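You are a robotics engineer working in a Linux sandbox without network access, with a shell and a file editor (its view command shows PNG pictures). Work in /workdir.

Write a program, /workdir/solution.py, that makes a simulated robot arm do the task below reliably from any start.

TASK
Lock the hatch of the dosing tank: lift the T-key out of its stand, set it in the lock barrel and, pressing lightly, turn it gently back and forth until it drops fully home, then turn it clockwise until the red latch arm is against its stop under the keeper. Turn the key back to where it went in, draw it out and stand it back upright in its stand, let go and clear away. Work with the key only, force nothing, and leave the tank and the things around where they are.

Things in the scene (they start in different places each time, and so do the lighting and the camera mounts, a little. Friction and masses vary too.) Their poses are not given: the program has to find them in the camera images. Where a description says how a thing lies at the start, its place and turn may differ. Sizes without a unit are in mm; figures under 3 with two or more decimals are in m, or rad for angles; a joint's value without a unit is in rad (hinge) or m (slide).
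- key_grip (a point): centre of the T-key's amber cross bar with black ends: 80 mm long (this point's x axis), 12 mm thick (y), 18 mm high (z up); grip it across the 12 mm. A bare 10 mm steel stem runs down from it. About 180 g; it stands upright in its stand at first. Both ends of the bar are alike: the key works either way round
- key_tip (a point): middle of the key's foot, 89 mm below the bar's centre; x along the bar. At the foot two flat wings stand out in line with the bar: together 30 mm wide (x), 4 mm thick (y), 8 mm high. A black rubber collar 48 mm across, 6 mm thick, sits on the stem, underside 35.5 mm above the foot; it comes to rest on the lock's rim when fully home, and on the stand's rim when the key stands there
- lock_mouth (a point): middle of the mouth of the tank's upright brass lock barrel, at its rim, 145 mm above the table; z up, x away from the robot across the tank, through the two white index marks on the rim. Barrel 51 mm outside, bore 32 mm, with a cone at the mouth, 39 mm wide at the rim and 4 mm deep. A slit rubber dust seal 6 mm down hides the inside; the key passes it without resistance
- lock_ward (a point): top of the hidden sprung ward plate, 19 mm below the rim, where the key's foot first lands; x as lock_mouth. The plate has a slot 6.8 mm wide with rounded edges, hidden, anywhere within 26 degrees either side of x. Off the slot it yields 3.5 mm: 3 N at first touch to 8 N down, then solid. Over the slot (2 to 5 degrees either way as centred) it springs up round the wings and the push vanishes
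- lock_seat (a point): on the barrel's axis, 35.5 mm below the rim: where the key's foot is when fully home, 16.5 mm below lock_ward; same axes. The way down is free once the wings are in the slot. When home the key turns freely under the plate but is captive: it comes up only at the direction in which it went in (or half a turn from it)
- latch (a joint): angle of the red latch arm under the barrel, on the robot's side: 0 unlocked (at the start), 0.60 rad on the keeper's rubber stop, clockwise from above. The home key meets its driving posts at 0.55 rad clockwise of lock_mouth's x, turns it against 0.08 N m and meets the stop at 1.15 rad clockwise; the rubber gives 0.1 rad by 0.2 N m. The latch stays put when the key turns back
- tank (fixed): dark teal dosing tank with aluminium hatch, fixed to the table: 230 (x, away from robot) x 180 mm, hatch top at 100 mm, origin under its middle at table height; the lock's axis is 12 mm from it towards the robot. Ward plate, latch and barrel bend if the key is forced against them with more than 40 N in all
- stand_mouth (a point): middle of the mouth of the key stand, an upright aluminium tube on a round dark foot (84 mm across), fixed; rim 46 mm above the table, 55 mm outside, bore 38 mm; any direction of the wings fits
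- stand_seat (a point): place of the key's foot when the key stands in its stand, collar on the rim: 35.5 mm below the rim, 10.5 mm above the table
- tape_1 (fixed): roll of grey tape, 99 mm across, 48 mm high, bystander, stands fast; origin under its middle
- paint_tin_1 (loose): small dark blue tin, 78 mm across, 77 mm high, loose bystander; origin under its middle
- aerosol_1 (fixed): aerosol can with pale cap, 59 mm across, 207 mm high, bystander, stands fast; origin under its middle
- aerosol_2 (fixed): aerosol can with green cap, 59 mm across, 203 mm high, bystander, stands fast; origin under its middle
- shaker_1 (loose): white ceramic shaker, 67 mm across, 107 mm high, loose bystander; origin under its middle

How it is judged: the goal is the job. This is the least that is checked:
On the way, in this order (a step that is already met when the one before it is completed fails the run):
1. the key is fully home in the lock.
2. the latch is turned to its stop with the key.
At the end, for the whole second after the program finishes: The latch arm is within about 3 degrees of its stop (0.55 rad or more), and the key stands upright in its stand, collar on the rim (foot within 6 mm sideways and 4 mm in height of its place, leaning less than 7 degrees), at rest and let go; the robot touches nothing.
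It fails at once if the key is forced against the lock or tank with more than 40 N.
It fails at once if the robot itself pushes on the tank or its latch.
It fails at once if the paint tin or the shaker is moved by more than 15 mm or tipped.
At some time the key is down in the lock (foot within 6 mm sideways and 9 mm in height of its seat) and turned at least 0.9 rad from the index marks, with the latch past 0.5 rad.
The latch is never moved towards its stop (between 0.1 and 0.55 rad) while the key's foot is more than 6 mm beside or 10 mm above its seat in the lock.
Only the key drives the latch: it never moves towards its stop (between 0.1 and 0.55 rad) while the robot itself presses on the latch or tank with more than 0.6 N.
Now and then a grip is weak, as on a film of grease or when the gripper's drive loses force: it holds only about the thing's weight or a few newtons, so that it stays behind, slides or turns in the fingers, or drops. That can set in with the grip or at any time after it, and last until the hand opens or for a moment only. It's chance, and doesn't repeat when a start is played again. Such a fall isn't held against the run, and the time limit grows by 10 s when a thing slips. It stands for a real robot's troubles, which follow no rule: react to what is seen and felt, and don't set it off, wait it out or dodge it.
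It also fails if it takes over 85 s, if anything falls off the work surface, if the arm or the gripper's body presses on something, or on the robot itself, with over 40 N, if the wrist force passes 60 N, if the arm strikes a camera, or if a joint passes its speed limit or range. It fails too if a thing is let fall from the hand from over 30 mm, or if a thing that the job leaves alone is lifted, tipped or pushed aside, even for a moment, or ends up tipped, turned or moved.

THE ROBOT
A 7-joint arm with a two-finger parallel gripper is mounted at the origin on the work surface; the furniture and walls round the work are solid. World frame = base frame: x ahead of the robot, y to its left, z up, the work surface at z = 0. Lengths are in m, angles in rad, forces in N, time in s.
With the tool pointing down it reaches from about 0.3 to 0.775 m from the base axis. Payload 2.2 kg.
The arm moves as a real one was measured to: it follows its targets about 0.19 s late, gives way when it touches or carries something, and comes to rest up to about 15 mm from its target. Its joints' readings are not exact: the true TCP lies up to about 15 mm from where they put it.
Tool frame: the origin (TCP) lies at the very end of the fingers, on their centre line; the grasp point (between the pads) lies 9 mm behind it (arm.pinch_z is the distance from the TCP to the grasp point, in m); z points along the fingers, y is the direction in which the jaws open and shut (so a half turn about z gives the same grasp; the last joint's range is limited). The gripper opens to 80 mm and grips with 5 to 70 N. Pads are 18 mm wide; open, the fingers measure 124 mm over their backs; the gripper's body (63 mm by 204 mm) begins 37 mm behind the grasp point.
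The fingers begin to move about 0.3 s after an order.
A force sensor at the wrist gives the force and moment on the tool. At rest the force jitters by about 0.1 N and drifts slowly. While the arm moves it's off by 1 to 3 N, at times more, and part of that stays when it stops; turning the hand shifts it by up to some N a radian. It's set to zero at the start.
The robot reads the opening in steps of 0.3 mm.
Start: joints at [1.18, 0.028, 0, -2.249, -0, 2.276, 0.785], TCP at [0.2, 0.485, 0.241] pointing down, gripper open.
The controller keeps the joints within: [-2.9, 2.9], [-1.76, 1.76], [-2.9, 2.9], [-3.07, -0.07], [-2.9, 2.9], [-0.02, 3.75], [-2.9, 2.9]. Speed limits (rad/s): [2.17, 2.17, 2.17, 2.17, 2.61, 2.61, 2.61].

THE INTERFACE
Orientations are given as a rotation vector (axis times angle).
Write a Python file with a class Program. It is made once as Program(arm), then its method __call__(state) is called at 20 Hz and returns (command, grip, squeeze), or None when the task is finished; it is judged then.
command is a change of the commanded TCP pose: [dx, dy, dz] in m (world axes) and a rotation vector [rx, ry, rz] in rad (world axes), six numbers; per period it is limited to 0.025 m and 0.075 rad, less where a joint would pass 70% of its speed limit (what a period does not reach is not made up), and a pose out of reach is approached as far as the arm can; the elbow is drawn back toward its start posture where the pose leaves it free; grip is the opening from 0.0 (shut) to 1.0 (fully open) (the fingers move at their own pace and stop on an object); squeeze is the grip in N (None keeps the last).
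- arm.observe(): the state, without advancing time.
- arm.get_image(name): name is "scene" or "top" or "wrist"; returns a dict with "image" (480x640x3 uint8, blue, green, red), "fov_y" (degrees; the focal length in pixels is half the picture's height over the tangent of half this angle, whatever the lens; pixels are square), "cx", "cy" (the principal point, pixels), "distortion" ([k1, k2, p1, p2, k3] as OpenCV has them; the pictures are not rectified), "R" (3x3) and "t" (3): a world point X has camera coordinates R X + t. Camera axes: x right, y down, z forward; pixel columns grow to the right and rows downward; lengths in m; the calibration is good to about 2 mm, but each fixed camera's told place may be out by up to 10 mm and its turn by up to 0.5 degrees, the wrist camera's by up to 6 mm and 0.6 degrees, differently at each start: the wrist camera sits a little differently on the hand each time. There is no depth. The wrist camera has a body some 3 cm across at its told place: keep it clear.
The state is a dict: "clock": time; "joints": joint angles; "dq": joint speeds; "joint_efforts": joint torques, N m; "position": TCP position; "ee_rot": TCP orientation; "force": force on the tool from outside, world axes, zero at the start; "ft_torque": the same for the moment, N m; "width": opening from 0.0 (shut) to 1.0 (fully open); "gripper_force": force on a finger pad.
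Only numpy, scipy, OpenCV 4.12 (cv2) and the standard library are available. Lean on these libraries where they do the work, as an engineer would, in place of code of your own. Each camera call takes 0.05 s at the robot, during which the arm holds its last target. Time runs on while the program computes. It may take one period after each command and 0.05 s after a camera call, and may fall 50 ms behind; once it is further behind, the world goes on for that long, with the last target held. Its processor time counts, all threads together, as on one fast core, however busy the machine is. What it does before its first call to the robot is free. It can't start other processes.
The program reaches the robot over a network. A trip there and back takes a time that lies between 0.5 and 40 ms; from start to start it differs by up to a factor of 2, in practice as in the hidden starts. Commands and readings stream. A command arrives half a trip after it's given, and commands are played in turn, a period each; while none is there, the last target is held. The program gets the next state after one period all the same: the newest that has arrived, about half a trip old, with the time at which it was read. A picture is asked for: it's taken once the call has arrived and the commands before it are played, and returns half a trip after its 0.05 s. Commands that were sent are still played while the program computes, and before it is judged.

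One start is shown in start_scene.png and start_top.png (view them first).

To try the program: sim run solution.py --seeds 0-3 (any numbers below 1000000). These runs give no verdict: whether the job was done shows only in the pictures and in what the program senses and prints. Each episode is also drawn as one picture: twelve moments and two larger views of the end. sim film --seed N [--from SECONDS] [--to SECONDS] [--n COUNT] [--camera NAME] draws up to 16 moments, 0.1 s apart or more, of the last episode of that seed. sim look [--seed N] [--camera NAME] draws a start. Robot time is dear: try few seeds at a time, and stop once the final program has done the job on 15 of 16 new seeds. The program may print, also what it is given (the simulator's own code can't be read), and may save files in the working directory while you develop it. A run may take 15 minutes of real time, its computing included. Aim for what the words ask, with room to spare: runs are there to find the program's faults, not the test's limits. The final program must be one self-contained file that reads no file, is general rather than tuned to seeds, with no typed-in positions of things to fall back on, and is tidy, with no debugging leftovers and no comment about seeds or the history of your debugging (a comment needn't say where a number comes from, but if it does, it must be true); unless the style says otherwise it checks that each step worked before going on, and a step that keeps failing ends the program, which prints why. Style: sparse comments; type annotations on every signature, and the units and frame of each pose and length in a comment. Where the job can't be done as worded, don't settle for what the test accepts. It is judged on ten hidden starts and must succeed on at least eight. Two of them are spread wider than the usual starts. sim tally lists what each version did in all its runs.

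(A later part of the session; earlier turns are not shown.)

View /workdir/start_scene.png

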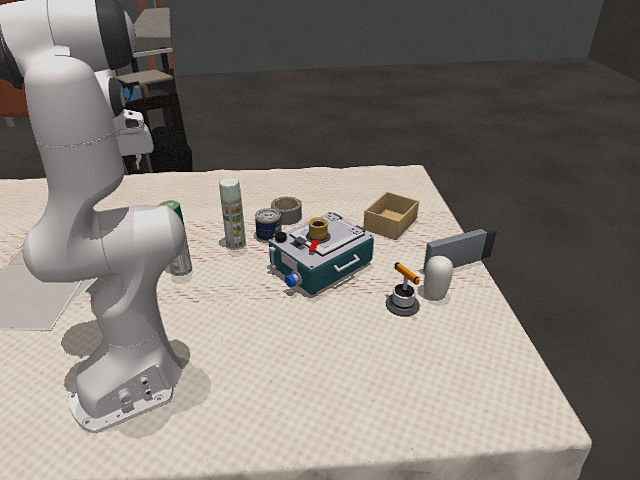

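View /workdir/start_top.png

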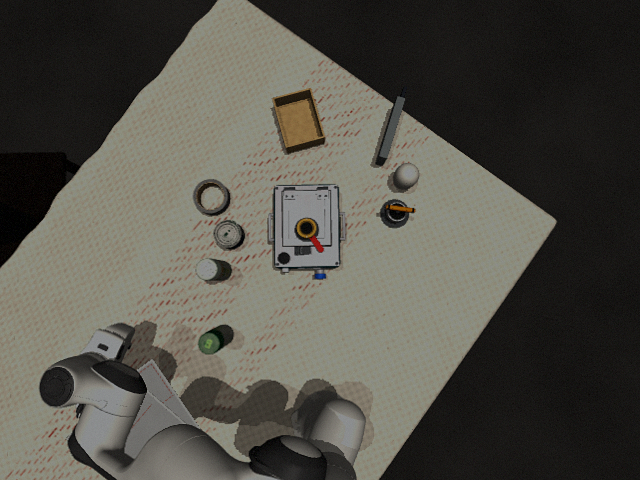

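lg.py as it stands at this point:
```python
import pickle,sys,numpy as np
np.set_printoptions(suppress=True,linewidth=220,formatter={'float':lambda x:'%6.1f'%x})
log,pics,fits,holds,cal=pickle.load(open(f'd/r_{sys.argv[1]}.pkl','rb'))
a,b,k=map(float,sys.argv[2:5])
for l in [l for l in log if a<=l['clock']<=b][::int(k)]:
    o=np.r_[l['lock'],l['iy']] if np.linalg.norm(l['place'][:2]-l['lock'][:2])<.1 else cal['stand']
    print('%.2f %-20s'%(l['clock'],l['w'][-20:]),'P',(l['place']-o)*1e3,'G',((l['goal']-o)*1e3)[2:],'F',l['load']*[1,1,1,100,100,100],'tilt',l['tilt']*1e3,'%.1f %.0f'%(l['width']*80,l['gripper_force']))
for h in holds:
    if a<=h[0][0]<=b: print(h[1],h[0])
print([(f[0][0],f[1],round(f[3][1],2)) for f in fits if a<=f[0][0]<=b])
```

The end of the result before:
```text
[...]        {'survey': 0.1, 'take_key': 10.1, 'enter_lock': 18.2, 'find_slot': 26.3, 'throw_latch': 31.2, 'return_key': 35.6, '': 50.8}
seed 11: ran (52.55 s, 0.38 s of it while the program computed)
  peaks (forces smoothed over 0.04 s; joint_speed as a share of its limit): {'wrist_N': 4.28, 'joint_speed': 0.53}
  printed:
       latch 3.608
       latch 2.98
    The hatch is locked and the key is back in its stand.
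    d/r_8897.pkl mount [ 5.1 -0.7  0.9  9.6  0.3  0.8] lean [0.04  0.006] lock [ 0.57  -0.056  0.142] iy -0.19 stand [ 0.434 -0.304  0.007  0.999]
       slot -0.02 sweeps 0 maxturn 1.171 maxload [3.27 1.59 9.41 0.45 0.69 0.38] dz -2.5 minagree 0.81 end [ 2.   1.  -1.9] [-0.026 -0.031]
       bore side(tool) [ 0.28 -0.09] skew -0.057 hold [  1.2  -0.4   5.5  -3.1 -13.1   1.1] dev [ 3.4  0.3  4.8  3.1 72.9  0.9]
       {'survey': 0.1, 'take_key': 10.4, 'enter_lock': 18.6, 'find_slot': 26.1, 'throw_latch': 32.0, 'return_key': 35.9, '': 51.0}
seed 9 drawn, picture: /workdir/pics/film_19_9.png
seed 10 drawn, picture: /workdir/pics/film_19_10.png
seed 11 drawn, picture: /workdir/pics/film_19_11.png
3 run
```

```bash
cd /workdir; python3 lg.py 4738 18 20.5 3 | cut -c1-160; python3 lg.py 911 16 46 1 | grep '^\[ ' ; python3 lg.py 911 23 26 4 | cut -c1-160| grep -v '^\['; python3 lg.py 911 39.5 42 3 | cut -c1-160| grep -v '^\['; echo;  python3 lg.py 8897 16 36 1 | grep '^\[ '; python3 lg.py 8897 29.5 36.5 2 | cut -c1-160| grep -v '^\['
```

```text
18.04 take_key/grip/pause  P [  -1.1   -1.4    0.8   -1.7] G [  -0.1    0.0] F [  -0.7    0.7    0.2    4.4   10.1   -2.5] tilt [  -1.3    0.5] 11.3 60
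18.27 take_key/grip/move   P [  -0.8   -0.4    2.3   -2.2] G [   1.3   -0.7] F [  -0.4    0.8   -0.4    8.8    5.0   -1.5] tilt [  -2.9    2.3] 11.8 6
18.42 take_key/grip/move   P [  -0.6   -0.0    2.3   -1.3] G [   1.3   -0.7] F [  -0.4    0.2   -0.6   -1.5    4.9   -2.7] tilt [  -2.6    1.5] 11.8 6
18.57 /move_to_height/move P [   0.3    0.6    3.0    0.0] G [   5.7   -0.7] F [  -0.4    0.5   -0.6    2.0    9.4   -0.3] tilt [  -1.2   -0.7] 11.8 6
18.72 /move_to_height/move P [  -0.1    0.5    3.6    2.6] G [  10.0   -0.7] F [  -0.3    0.4   -1.1    3.6    3.8   -1.6] tilt [   1.2   -0.6] 11.8 6
18.87 enter_lock/pause     P [   0.2    0.2    7.6    3.6] G [  10.0   -0.7] F [  -0.9    1.0   -0.5   12.4   13.4   -1.6] tilt [   0.9    0.4] 11.8 6
19.02 k/restore_grip/pause P [   1.0    0.0   11.5    1.6] G [  10.5    2.3] F [  -0.2    0.2   -0.3    0.9   -2.6   -0.7] tilt [  -2.1   -0.1] 11.8 6
19.17 k/restore_grip/pause P [   1.0    0.1   12.8    2.4] G [  10.5    2.3] F [  -0.0    0.3   -0.5   -2.9   -7.1   -0.3] tilt [  -1.2   -0.7] 11.8 6
19.32 k/restore_grip/pause P [   0.8   -0.1   12.8    4.1] G [  10.5    2.3] F [  -0.2    0.4   -0.3    0.5   -3.2   -0.8] tilt [  -0.1    0.8] 11.8 6
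19.47 set_down/set_fingers P [  -0.2   -1.8    0.8    3.7] G [  -1.6    1.5] F [  -0.2    0.1   -0.2   -5.6    0.3   -1.1] tilt [   2.3   10.3] 11.8 6
19.70 set_down/set_fingers P [  -0.2   -1.5    0.8    2.7] G [  -1.6    1.5] F [  -0.2    0.8    0.1   -3.5   -2.5   -0.7] tilt [   1.8    7.4] 12.1 0
19.85 set_down/set_fingers P [  -1.1   -0.2    1.5    1.9] G [  -1.6    1.5] F [   0.1    0.5    0.2    0.7   -1.6   -1.2] tilt [   7.0   -1.9] 12.6 0
20.00 set_down/set_fingers P [  -1.1   -0.3    1.5    2.7] G [  -1.6    1.5] F [  -0.5    0.4    0.0    0.1   -2.3   -1.0] tilt [   5.8   -3.7] 21.1 0
20.15 set_down/set_fingers P [  -1.5   -0.1    1.3    3.5] G [  -1.6    1.5] F [  -0.4    0.4   -0.1   -1.3    0.6   -1.4] tilt [   5.7   -5.0] 35.7 0
20.30 _grip/set_down/pause P [  -1.9    0.1    1.0    3.4] G [  -1.6    1.5] F [  -0.3    0.3   -0.0    1.2   -0.9   -0.4] tilt [   6.2   -5.4] 39.7 0
[  -1.4   -0.6   -1.3   -2.3   49.8    0.7] (18.09, 'take_key/grip/pause')
[  -0.6   -0.7   10.8   -7.2  -10.5    1.6] (19.42, 'enter_lock/restore_grip/pause')
[  -1.0   -0.8   11.4  -34.6   -7.1   13.6] (20.35, 'enter_lock/restore_grip/set_down/pause')
[(18.09, 7, 0.78), (19.42, 8, 0.0), (19.42, 8, 0.93), (20.35, 9, 0.89)]
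[  -2.2   -0.2    0.0    6.7   50.8    0.4] (16.53, 'take_key/grip/pause')
[   0.3   -0.1   -0.1    6.5   -4.8    0.6] (17.43, 'enter_lock/pause')
[   0.9   -0.0   -0.7    6.9    2.7    0.5] (18.18, 'enter_lock/pause')
[   0.5   -0.1   -0.1    7.1   -2.8    0.8] (21.37, 'enter_lock/carry_to/pause')
[   2.7    0.5   -4.1   31.9   -6.8   -0.2] (24.92, 'find_slot/sink')
[   1.6    0.1   -2.3   19.7   -6.7    1.2] (25.51, 'find_slot/restore_grip/pause')
[   1.4   -0.6   18.6   32.8  -11.0  -12.3] (26.6, 'find_slot/restore_grip/set_down/pause')
[  -0.6   -0.1   -0.7   10.1   -6.1   -0.1] (28.45, 'find_slot/restore_grip/grip/pause')
[  -0.9   -0.3   -0.1    9.4   -7.9    0.1] (28.99, 'find_slot/sink')
[  -0.9   -0.3   -0.1   10.3   -7.7    0.1] (29.49, 'find_slot/sink')
[  -0.9   -0.2   -0.1    7.6   -4.9    0.2] (30.03, 'find_slot/sink')
[  -0.9   -0.2   -0.0    4.4   -2.6    0.5] (30.08, 'find_slot/sink')
[  -0.7   -0.2   -0.4    7.9   -5.2    0.2] (31.18, 'throw_latch/turn')
[  -0.8   -0.2   -0.3    6.8  -10.7    0.0] (32.22, 'throw_latch/turn')
[  -0.7   -0.3   -0.2    6.2  -14.3    0.1] (33.26, 'throw_latch/turn')
[  -0.8   -0.2   -0.1   11.4  -10.2   -0.0] (35.35, 'throw_latch/turn/pause')
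[  -0.8   -0.1   -0.2    9.0   -4.4    0.2] (36.38, 'return_key/draw_key/turn')
[  -0.8   -0.2   -0.1    7.9  -13.3    0.2] (37.42, 'return_key/draw_key/turn')
[  -0.8   -0.2   -0.1    8.1   -3.2    0.2] (38.72, 'return_key/draw_key/turn')
[  -0.6   -0.2   -0.7    9.5   -7.2    0.3] (39.22, 'return_key/draw_key')
[  -0.5   -0.1   -0.6   10.3   -1.1    0.5] (39.76, 'return_key/draw_key')
[  -0.4   -0.1   -0.9   11.2   -2.9    0.2] (40.26, 'return_key/draw_key')
[   1.0    0.2   -3.3   28.3   -6.1   -1.0] (40.8, 'return_key/draw_key')
[   0.9    0.2   -3.0   24.6   -4.0   -0.7] (41.39, 'return_key/restore_grip/pause')
[  -0.6   -0.2   -0.3    7.6    2.1    0.2] (44.79, 'return_key/carry_to/pause')
23.02 lock/carry_to/settle P [   0.3   -0.3    9.1  453.6] G [   9.0  453.8] F [  -0.4   -0.5   -2.5    6.2    2.7    1.3] tilt [  -0.4    0.3] 11.3 60
23.22 r_lock/carry_to/tare P [  -0.3    0.6    9.8  455.1] G [   9.0  453.8] F [  -0.4   -0.2   -2.6    9.2    1.8    1.3] tilt [   0.9    0.0] 11.3 60
23.42 enter_lock/carry_to  P [  -0.5   -1.5    9.8  450.7] G [   6.6  453.8] F [  -0.1   -0.1   -0.2   -4.3    1.1    0.1] tilt [   0.8   -0.4] 11.3 60
23.62 enter_lock/carry_to  P [  -1.6   -0.8    8.6  450.2] G [   3.4  453.8] F [   0.2   -0.0   -0.2   -0.9   -0.6    1.0] tilt [   2.9    1.4] 11.3 60
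23.82 enter_lock/carry_to  P [  -2.3    1.1    5.8  449.6] G [   0.2  453.8] F [  -0.4    0.2   -0.0    2.2    0.7   -0.4] tilt [   3.1    1.0] 11.3 60
24.02 enter_lock/carry_to  P [  -1.3   -0.9    2.6  445.4] G [  -3.0  453.8] F [   0.1   -0.2    0.2   -2.6    0.7    1.0] tilt [   1.4   -0.3] 11.3 60
24.22 enter_lock/carry_to  P [   0.1   -1.0   -1.5  446.1] G [  -6.2  453.8] F [   0.2   -0.2   -0.2   -2.6   -0.3    1.0] tilt [   0.6   -0.9] 11.3 60
24.42 enter_lock/carry_to  P [   1.0    0.8   -5.4  448.1] G [  -9.4  453.8] F [  -0.2   -0.2    0.6   -7.8   12.4   -1.0] tilt [  -0.4    0.5] 11.3 60
24.62 enter_lock/carry_to  P [   1.3   -1.2   -6.6  444.9] G [ -12.1  453.8] F [  -0.2   -0.4    0.2   -2.1    5.1   -0.1] tilt [  -3.9    1.5] 11.3 60
24.82 enter_lock/carry_to  P [  -0.3   -0.9  -10.5  445.0] G [ -15.3  453.8] F [  -0.2    0.0   -0.1   -2.8    1.0    0.5] tilt [  -1.0    0.4] 11.3 60
25.11 t/restore_grip/pause P [  -0.6    1.0  -14.9  447.1] G [ -13.0  447.7] F [  -0.5    0.3    0.4    0.3   -0.9   -0.1] tilt [   2.0   -0.9] 11.3 60
25.31 t/restore_grip/pause P [  -0.5    0.2  -15.8  445.1] G [ -13.0  447.7] F [  -0.3   -0.3   -0.1   -1.2    3.7    0.6] tilt [   1.9   -1.1] 11.3 60
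25.51 t/restore_grip/pause P [   0.3    0.7  -14.6  440.7] G [ -13.0  447.7] F [  -0.5   -0.7   -0.1  -13.8   14.1    0.0] tilt [  -2.2    0.7] 11.3 60
25.80 estore_grip/set_down P [  -0.0    2.0  -11.0  439.6] G [ -15.8  447.3] F [  -0.3   -0.3    0.2   -0.1    5.5    1.2] tilt [   5.4   -7.4] 11.3 60
26.00 set_down/set_fingers P [   0.4    0.9  -13.8  437.3] G [ -18.3  447.3] F [   0.0    0.1    0.4    1.0    3.2    0.6] tilt [  -4.4    2.8] 11.3 60
39.51 return_key/draw_key  P [   0.5   -0.0  -29.9  464.7] G [ -24.9  453.3] F [  -0.3    0.7   -0.9   15.8   14.1   -1.5] tilt [  -3.9    1.0] 11.3 60
39.66 return_key/draw_key  P [   0.1   -0.1  -28.7  464.7] G [ -22.5  450.7] F [   0.1    0.4   -0.9   17.1   -3.3   -5.5] tilt [  -3.3    1.1] 11.3 60
39.81 return_key/draw_key  P [  -0.4   -0.1  -27.0  464.5] G [ -20.4  447.2] F [  -0.1    0.0   -1.5    7.7   -5.3   -5.9] tilt [  -1.8    1.2] 11.3 60
40.06 return_key/draw_key  P [  -0.6   -0.2  -23.4  463.4] G [ -18.0  443.8] F [  -0.1    0.4   -1.1    3.5    2.3   -5.3] tilt [   0.7    1.0] 11.3 60
40.21 return_key/draw_key  P [  -0.6   -0.2  -21.9  462.2] G [ -15.5  441.0] F [  -0.4   -0.0   -0.8   -0.8    3.4   -4.1] tilt [   1.7    0.3] 11.3 60
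40.45 return_key/draw_key  P [   0.5   -0.4  -17.1  460.8] G [ -12.6  440.9] F [  -0.3   -0.2    0.4   -6.2    7.4    0.3] tilt [   0.1    0.3] 11.3 60
40.60 return_key/draw_key  P [   0.5   -0.4  -15.1  460.6] G [  -9.6  441.0] F [  -0.1   -0.1   -0.3   -4.9    5.7   -0.0] tilt [  -0.6    0.5] 11.3 60
40.75 return_key/draw_key  P [   0.2   -0.4  -13.2  459.7] G [  -6.9  441.1] F [   0.3   -0.2   -0.3    0.1    0.5    0.2] tilt [  -0.2    0.1] 11.3 60
40.99 y/restore_grip/pause P [   0.1   -0.5   -8.3  458.4] G [ -11.3  458.8] F [  -0.3   -0.2    0.1   -1.0    0.8    1.3] tilt [  -0.7    0.0] 11.3 60
41.14 y/restore_grip/pause P [   0.1   -0.5   -7.1  461.2] G [ -11.3  458.8] F [   0.0   -0.5    0.2   -3.1    2.8    1.7] tilt [  -1.3    0.2] 11.3 60
41.29 y/restore_grip/pause P [  -1.7   -0.4   -8.1  461.5] G [ -11.3  458.8] F [   0.2   -0.2   -0.1   -2.4    1.6   -0.0] tilt [   4.8   -0.3] 11.3 60
41.44 /move_to_height/move P [  -1.3    1.3   -6.2  462.1] G [  -8.8  459.4] F [   0.1   -0.1    0.1   -1.7   -2.4    0.1] tilt [  12.7  -13.8] 11.3 60
41.69 /move_to_height/move P [  -1.3    1.4   -8.0  462.3] G [  -1.8  459.4] F [   0.1   -0.3   -0.4    1.1    4.7   -0.1] tilt [  14.0  -14.0] 11.3 60
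41.84 /move_to_height/move P [   0.1    0.7   -7.8  467.6] G [  13.2  459.4] F [  -0.1   -0.0   -0.4   -0.5    3.2    0.2] tilt [   8.3   -9.3] 11.3 60
41.99 /move_to_height/move P [   0.9    1.2   -2.5  468.8] G [  23.8  459.4] F [   0.2    0.1   -1.0   -0.1    1.8    1.0] tilt [   5.9   -8.2] 11.3 60

[  -2.0   -0.6    1.0   -4.1   56.2    0.4] (18.22, 'take_key/grip/pause')
[   0.7   -0.6    0.9   -3.1   -1.5    1.1] (19.11, 'enter_lock/pause')
[   1.0   -0.5    0.5   -2.7    1.3    1.0] (19.85, 'enter_lock/pause')
[   1.2   -0.4    5.4   -3.2  -10.6    0.8] (23.24, 'enter_lock/carry_to/pause')
[   1.4   -0.4    5.3   -3.1  -10.2    0.9] (26.09, 'find_slot/sink')
[   1.2   -0.4    5.4   -3.0  -12.1    1.0] (26.59, 'find_slot/sink')
[   1.2   -0.4    5.4   -1.7  -14.9    1.0] (27.13, 'find_slot/sink')
[   1.2   -0.4    5.4   -2.7  -12.9    1.0] (27.68, 'find_slot/sink')
[   1.1   -0.4    5.5   -5.6  -13.5    1.1] (28.72, 'find_slot/sweep')
[   1.1   -0.4    5.5   -6.0  -16.0    1.2] (29.72, 'find_slot/sweep')
[   1.3   -0.3    5.3   -1.0  -11.0    1.1] (30.42, 'find_slot/sink')
[   1.1   -0.4    5.5   -3.6  -12.0    1.0] (31.11, 'find_slot/sink')
[   1.2   -0.4    5.5   -3.4  -15.7    1.1] (31.65, 'find_slot/sink')
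[   1.2   -0.4    5.5   -3.3  -16.4    1.1] (31.94, 'find_slot/sink')
[   1.1   -0.4    5.6   -4.9  -16.7    1.1] (32.94, 'throw_latch/turn')
[   1.0   -0.4    5.8   -2.1  -13.1    1.0] (33.94, 'throw_latch/turn')
[   1.1   -0.4    5.6   -2.0  -15.1    0.9] (35.83, 'throw_latch/turn/pause')
29.52 find_slot/sweep      P [  -0.4   -1.0  -23.5  249.6] G [ -35.0  200.7] F [   0.4   -1.3    5.1  -23.9   -2.9    0.3] tilt [   2.3    0.1] 11.6 60
29.62 find_slot/sweep      P [  -0.5   -1.1  -23.5  228.8] G [ -35.1  180.7] F [   0.5   -1.2    4.7  -23.6   -3.0    0.4] tilt [   2.4    0.2] 11.6 60
29.72 find_slot/sweep      P [  -0.5   -1.1  -23.5  208.2] G [ -35.1  160.7] F [   0.2   -1.1    4.8  -24.0   -2.5    1.5] tilt [   2.6    0.2] 11.6 60
29.92 find_slot/sweep      P [  -0.1   -1.0  -24.0  167.7] G [ -35.0  140.7] F [  -0.4   -0.7    5.9  -20.7   23.0   -0.8] tilt [  -0.0    0.5] 11.6 60
30.02 find_slot/sweep      P [  -0.1   -0.9  -24.4  156.1] G [ -34.6  120.7] F [  -0.9   -0.6    6.0  -26.2   17.2    0.9] tilt [  -0.8    0.6] 11.6 60
30.12 find_slot/sweep      P [  -0.1   -1.0  -24.4  141.9] G [ -34.2  100.7] F [  -0.3   -0.7    6.1  -23.6   12.5    0.4] tilt [  -0.8    0.7] 11.6 60
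30.22 find_slot/sweep      P [  -0.1   -0.9  -24.4  124.3] G [ -33.8   80.7] F [  -0.3   -0.9    5.8  -22.9    9.6    0.3] tilt [  -0.7    0.7] 11.6 60
30.32 find_slot/sweep      P [  -0.1   -0.8  -24.4  105.1] G [ -33.4   60.7] F [  -0.3   -0.8    6.1  -19.7    7.2    1.0] tilt [  -0.6    0.7] 11.6 60
30.42 find_slot/sink       P [  -0.1   -0.4  -24.4   84.9] G [ -33.9   64.9] F [   0.3   -1.2    0.6  -44.9   -7.0   -3.9] tilt [  -0.5    0.6] 11.6 60
30.61 find_slot/sink       P [   0.0    0.3  -24.8   54.1] G [ -34.7   56.4] F [   0.4    0.4    3.4    2.1   -9.1  -35.3] tilt [  -1.2    0.1] 11.6 60
30.71 find_slot/sink       P [   0.1    0.4  -25.8   53.3] G [ -35.0   44.4] F [   0.5    0.3    4.1   12.1   -6.8  -35.8] tilt [  -3.8    0.0] 11.6 60
30.81 find_slot/sweep      P [   0.1    0.6  -25.9   41.8] G [ -35.2   22.8] F [  -0.1   -0.1    4.3   -5.7   -0.8  -27.8] tilt [  -4.0   -0.0] 11.6 60
30.91 find_slot/sweep      P [   0.1    0.5  -25.9   31.3] G [ -35.4    2.8] F [   0.2   -0.3    4.5    1.1   -1.8  -22.8] tilt [  -3.9    0.1] 11.6 60
31.01 find_slot/sweep      P [   0.0    0.5  -26.1   17.6] G [ -35.8  -17.2] F [   0.7   -0.4    3.6   -1.0  -18.7  -16.8] tilt [  -3.6    0.2] 11.6 60
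31.11 find_slot/sink       P [  -0.5    0.6  -27.4    1.4] G [ -36.6  -18.6] F [   1.1    0.3    1.8    1.1  -34.3   -7.6] tilt [  -1.1    0.1] 11.6 60
31.30 find_slot/sink       P [  -1.8    1.0  -32.8  -20.0] G [ -37.8  -19.3] F [   1.3   -0.3    0.2   -4.4  -41.2    0.3] tilt [   6.2   -0.5] 11.6 60
31.40 find_slot/sink       P [  -1.9    0.7  -34.8  -20.5] G [ -39.0  -19.1] F [   1.0    0.0    0.0   -2.4  -33.3    1.1] tilt [   7.3   -0.5] 11.6 60
31.50 find_slot/sink       P [  -1.6    0.1  -36.2  -22.0] G [ -40.2  -19.1] F [  -0.0    0.0   -0.1   -0.1   -2.9   -0.1] tilt [   7.0   -0.3] 11.6 60
31.60 find_slot/sink       P [  -1.1   -0.1  -37.5  -22.2] G [ -41.4  -19.1] F [   0.0   -0.1   -0.1   -0.5   -2.2   -0.4] tilt [   5.5   -0.2] 11.6 60
31.70 find_slot/sink       P [  -0.5   -0.2  -37.9  -22.3] G [ -42.2  -18.2] F [  -1.2   -0.1    3.0    6.3   37.1    2.4] tilt [   3.5   -0.1] 11.6 60
31.89 find_slot/sink       P [  -0.4   -0.2  -38.0  -22.6] G [ -42.4  -17.0] F [  -2.1   -0.4    4.4    1.9   64.2    2.5] tilt [   2.7   -0.1] 11.6 60
31.99 throw_latch/turn     P [  -0.3   -0.2  -35.5  -22.6] G [ -39.3  -20.9] F [  -2.3   -0.4    4.9   -0.2   65.4    3.6] tilt [   2.6   -0.1] 11.6 60
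32.19 throw_latch/turn     P [  -0.4   -0.1  -35.4  -22.5] G [ -38.3  -45.9] F [  -1.2   -0.4    3.5   -0.3   33.8    1.7] tilt [  -0.5   -0.0] 11.6 60
32.29 throw_latch/turn     P [  -0.5   -0.1  -35.3  -25.7] G [ -37.6  -90.9] F [  -0.8   -0.5    2.3   -6.9   18.2    1.8] tilt [  -0.9   -0.0] 11.6 60
32.39 throw_latch/turn     P [  -0.5   -0.1  -35.3  -41.2] G [ -37.2 -140.9] F [  -1.2   -1.2    2.6  -12.1   28.4    2.5] tilt [  -0.9   -0.2] 11.6 60
32.49 throw_latch/turn     P [  -0.5   -0.2  -35.3  -71.7] G [ -37.0 -190.9] F [  -1.0   -0.5    2.2   -7.5   29.4    2.9] tilt [  -0.9   -0.5] 11.6 60
32.59 throw_latch/turn     P [  -0.5   -0.4  -35.3 -113.5] G [ -36.8 -240.9] F [  -1.4   -0.6    2.2   -6.5   31.3    2.0] tilt [  -0.8   -0.6] 11.6 60
32.69 throw_latch/turn     P [  -0.5   -0.5  -35.3 -160.1] G [ -36.7 -290.9] F [  -1.2   -0.6    2.5   -8.3   33.8    2.2] tilt [  -0.8   -0.3] 11.6 60
32.79 throw_latch/turn     P [  -0.5   -0.7  -35.3 -208.8] G [ -36.6 -340.9] F [  -1.5   -0.7    2.9   -9.4   36.0    2.1] tilt [  -0.8    0.2] 11.6 60
32.89 throw_latch/turn     P [  -0.5   -0.7  -35.3 -258.4] G [ -36.6 -390.9] F [  -1.4   -0.4    3.0   -9.2   35.3    3.0] tilt [  -0.9    0.6] 11.6 60
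32.99 throw_latch/turn     P [  -0.5   -0.6  -35.2 -308.6] G [ -36.5 -440.9] F [  -1.2   -0.6    2.8   -8.2   36.6    2.0] tilt [  -0.9    0.5] 11.6 60
33.19 throw_latch/turn     P [  -0.4   -0.3  -35.2 -398.3] G [ -36.5 -490.9] F [  -0.9    0.0    2.3   -6.4   19.3    0.9] tilt [  -1.2   -0.0] 11.6 60
33.29 throw_latch/turn     P [  -0.3    0.0  -35.2 -426.5] G [ -36.5 -540.9] F [  -0.3   -0.3    1.2   -2.5    8.9    3.0] tilt [  -1.4   -0.5] 11.6 60
33.39 throw_latch/turn     P [  -0.3    0.4  -35.1 -466.7] G [ -36.5 -590.9] F [   0.5    0.2    0.9    5.8   -8.6    2.1] tilt [  -1.6   -1.2] 11.6 60
33.49 throw_latch/turn     P [  -0.2    1.0  -35.1 -512.2] G [ -36.5 -640.9] F [   0.5    0.7    0.5    9.0  -11.3    1.6] tilt [  -1.8   -1.0] 11.6 60
33.59 throw_latch/turn     P [   0.1    1.4  -35.1 -559.9] G [ -36.5 -690.9] F [   0.0   -0.3    1.3    3.0   -4.1   10.4] tilt [  -2.2   -0.6] 11.6 60
33.69 throw_latch/turn     P [   0.2    1.3  -35.1 -607.2] G [ -36.5 -740.9] F [  -0.2    0.5    0.7   12.9   -2.0   10.6] tilt [  -2.3   -0.1] 11.6 60
33.79 throw_latch/turn     P [   0.2    1.4  -35.1 -655.7] G [ -36.5 -790.9] F [  -0.1    0.1    0.7    9.5   -6.3   10.4] tilt [  -2.0   -0.0] 11.6 60
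33.89 throw_latch/turn     P [   0.2    1.4  -35.1 -704.9] G [ -36.5 -840.9] F [   0.4   -0.1    0.8   11.7   -9.3    9.8] tilt [  -1.2   -0.7] 11.6 60
33.99 throw_latch/turn     P [   0.2    1.4  -35.1 -754.2] G [ -36.5 -890.9] F [   0.3    0.5    1.2   11.5  -11.3   10.1] tilt [  -0.2   -1.3] 11.6 60
34.18 throw_latch/turn     P [   0.3    1.5  -35.1 -839.6] G [ -36.5 -940.9] F [   0.5    0.2    1.0    9.3  -11.4    9.0] tilt [   1.3   -1.2] 11.6 60
34.28 throw_latch/turn     P [   0.3    1.4  -35.1 -868.2] G [ -36.5 -989.2] F [   0.2    0.6    0.6   20.8  -13.0   11.0] tilt [   1.4   -0.9] 11.6 60
34.38 throw_latch/turn     P [   0.4    1.4  -35.0 -908.2] G [ -36.5 -1031.6] F [   0.1    0.6    0.5   18.4  -16.5   10.8] tilt [   1.1   -0.8] 11.6 60
34.48 throw_latch/turn     P [   0.4    1.4  -35.0 -953.0] G [ -36.5 -1066.9] F [   0.6    0.7    0.5   18.7  -23.9   11.0] tilt [   0.7   -0.9] 11.6 60
34.58 throw_latch/turn     P [   0.4    1.5  -35.0 -996.6] G [ -36.5 -1095.2] F [   1.0    0.7   -0.0   19.4  -31.1   10.5] tilt [   0.4   -0.8] 11.6 60
34.68 throw_latch/turn     P [   0.4    1.5  -35.0 -1035.6] G [ -36.5 -1117.0] F [   1.2    1.1   -0.4   19.9  -37.6   10.7] tilt [   0.0   -0.7] 11.6 60
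34.78 throw_latch/turn     P [   0.4    1.5  -35.0 -1068.6] G [ -36.5 -1133.3] F [   1.7    0.9   -0.5   18.6  -42.2   10.5] tilt [  -0.3   -0.6] 11.6 60
34.88 throw_latch/turn     P [   0.4    1.5  -35.0 -1095.5] G [ -36.5 -1145.0] F [   1.8    0.6   -0.2   19.6  -48.4    9.8] tilt [  -0.5   -0.7] 11.6 60
34.98 throw_latch/turn     P [   0.4    1.5  -35.0 -1116.3] G [ -36.5 -1153.2] F [   2.1    1.0    0.1   20.2  -50.8   10.7] tilt [  -0.7   -0.8] 11.6 60
35.08 throw_latch/turn     P [   0.4    1.5  -35.0 -1131.9] G [ -36.5 -1158.6] F [   1.3    1.1    0.4   21.8  -42.3   10.3] tilt [  -0.9   -0.9] 11.6 60
35.18 throw_latch/turn     P [   0.5    1.5  -35.0 -1143.2] G [ -36.5 -1162.6] F [   1.1    1.2    0.7   22.6  -31.1   10.1] tilt [  -1.1   -0.9] 11.6 60
35.28 throw_latch/turn     P [   0.6    1.5  -35.0 -1151.0] G [ -36.5 -1166.6] F [   1.2    1.1    0.9   22.9  -29.5   10.0] tilt [  -1.2   -1.0] 11.6 60
35.38 throw_latch/turn     P [   0.6    1.5  -35.0 -1156.5] G [ -36.5 -1170.6] F [   0.9    1.0    0.5   23.9  -29.2    9.2] tilt [  -1.2   -1.0] 11.6 60
35.48 throw_latch/turn     P [   0.6    1.5  -35.0 -1161.0] G [ -36.5 -1174.6] F [   1.1    0.9    0.5   24.6  -30.6   10.7] tilt [  -1.3   -1.0] 11.6 60
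35.58 throw_latch/turn     P [   0.6    1.5  -35.0 -1164.5] G [ -36.5 -1178.6] F [   1.0    1.3    0.3   24.4  -29.8   13.6] tilt [  -1.3   -1.0] 11.6 60
35.68 row_latch/turn/pause P [   0.6    1.5  -35.0 -1167.6] G [ -36.5 -1150.6] F [   1.1    1.2    0.4   25.1  -30.8   16.5] tilt [  -1.2   -1.1] 11.6 60
35.78 row_latch/turn/pause P [   0.6    1.4  -35.0 -1170.4] G [ -36.5 -1150.6] F [   1.0    1.2    0.2   25.9  -33.4   19.1] tilt [  -0.7   -1.1] 11.6 60
35.88 rn_key/draw_key/turn P [   0.6    1.4  -35.0 -1165.8] G [ -36.5 -1145.6] F [   1.6    1.3    0.1   25.9  -40.8   13.4] tilt [  -0.5   -1.0] 11.6 60
36.17 rn_key/draw_key/turn P [   0.6    1.4  -35.0 -1160.7] G [ -36.5 -1120.6] F [   1.3    1.3    0.0   26.5  -40.7    7.4] tilt [  -0.5   -1.0] 11.6 60
36.27 rn_key/draw_key/turn P [   0.6    1.5  -35.0 -1155.9] G [ -36.5 -1075.6] F [   1.4    1.0    0.0   24.4  -38.2    3.9] tilt [  -0.4   -1.0] 11.6 60
36.37 rn_key/draw_key/turn P [   0.6    1.5  -35.0 -1140.9] G [ -36.5 -1010.6] F [   1.3    0.7    0.9   11.7  -29.8   -2.5] tilt [  -0.3   -1.0] 11.6 60
36.47 rn_key/draw_key/turn P [   0.6    1.2  -35.0 -1110.9] G [ -36.5 -940.6] F [   1.1    0.6    1.2   12.7  -25.7   -2.5] tilt [   0.0   -1.0] 11.6 60
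```

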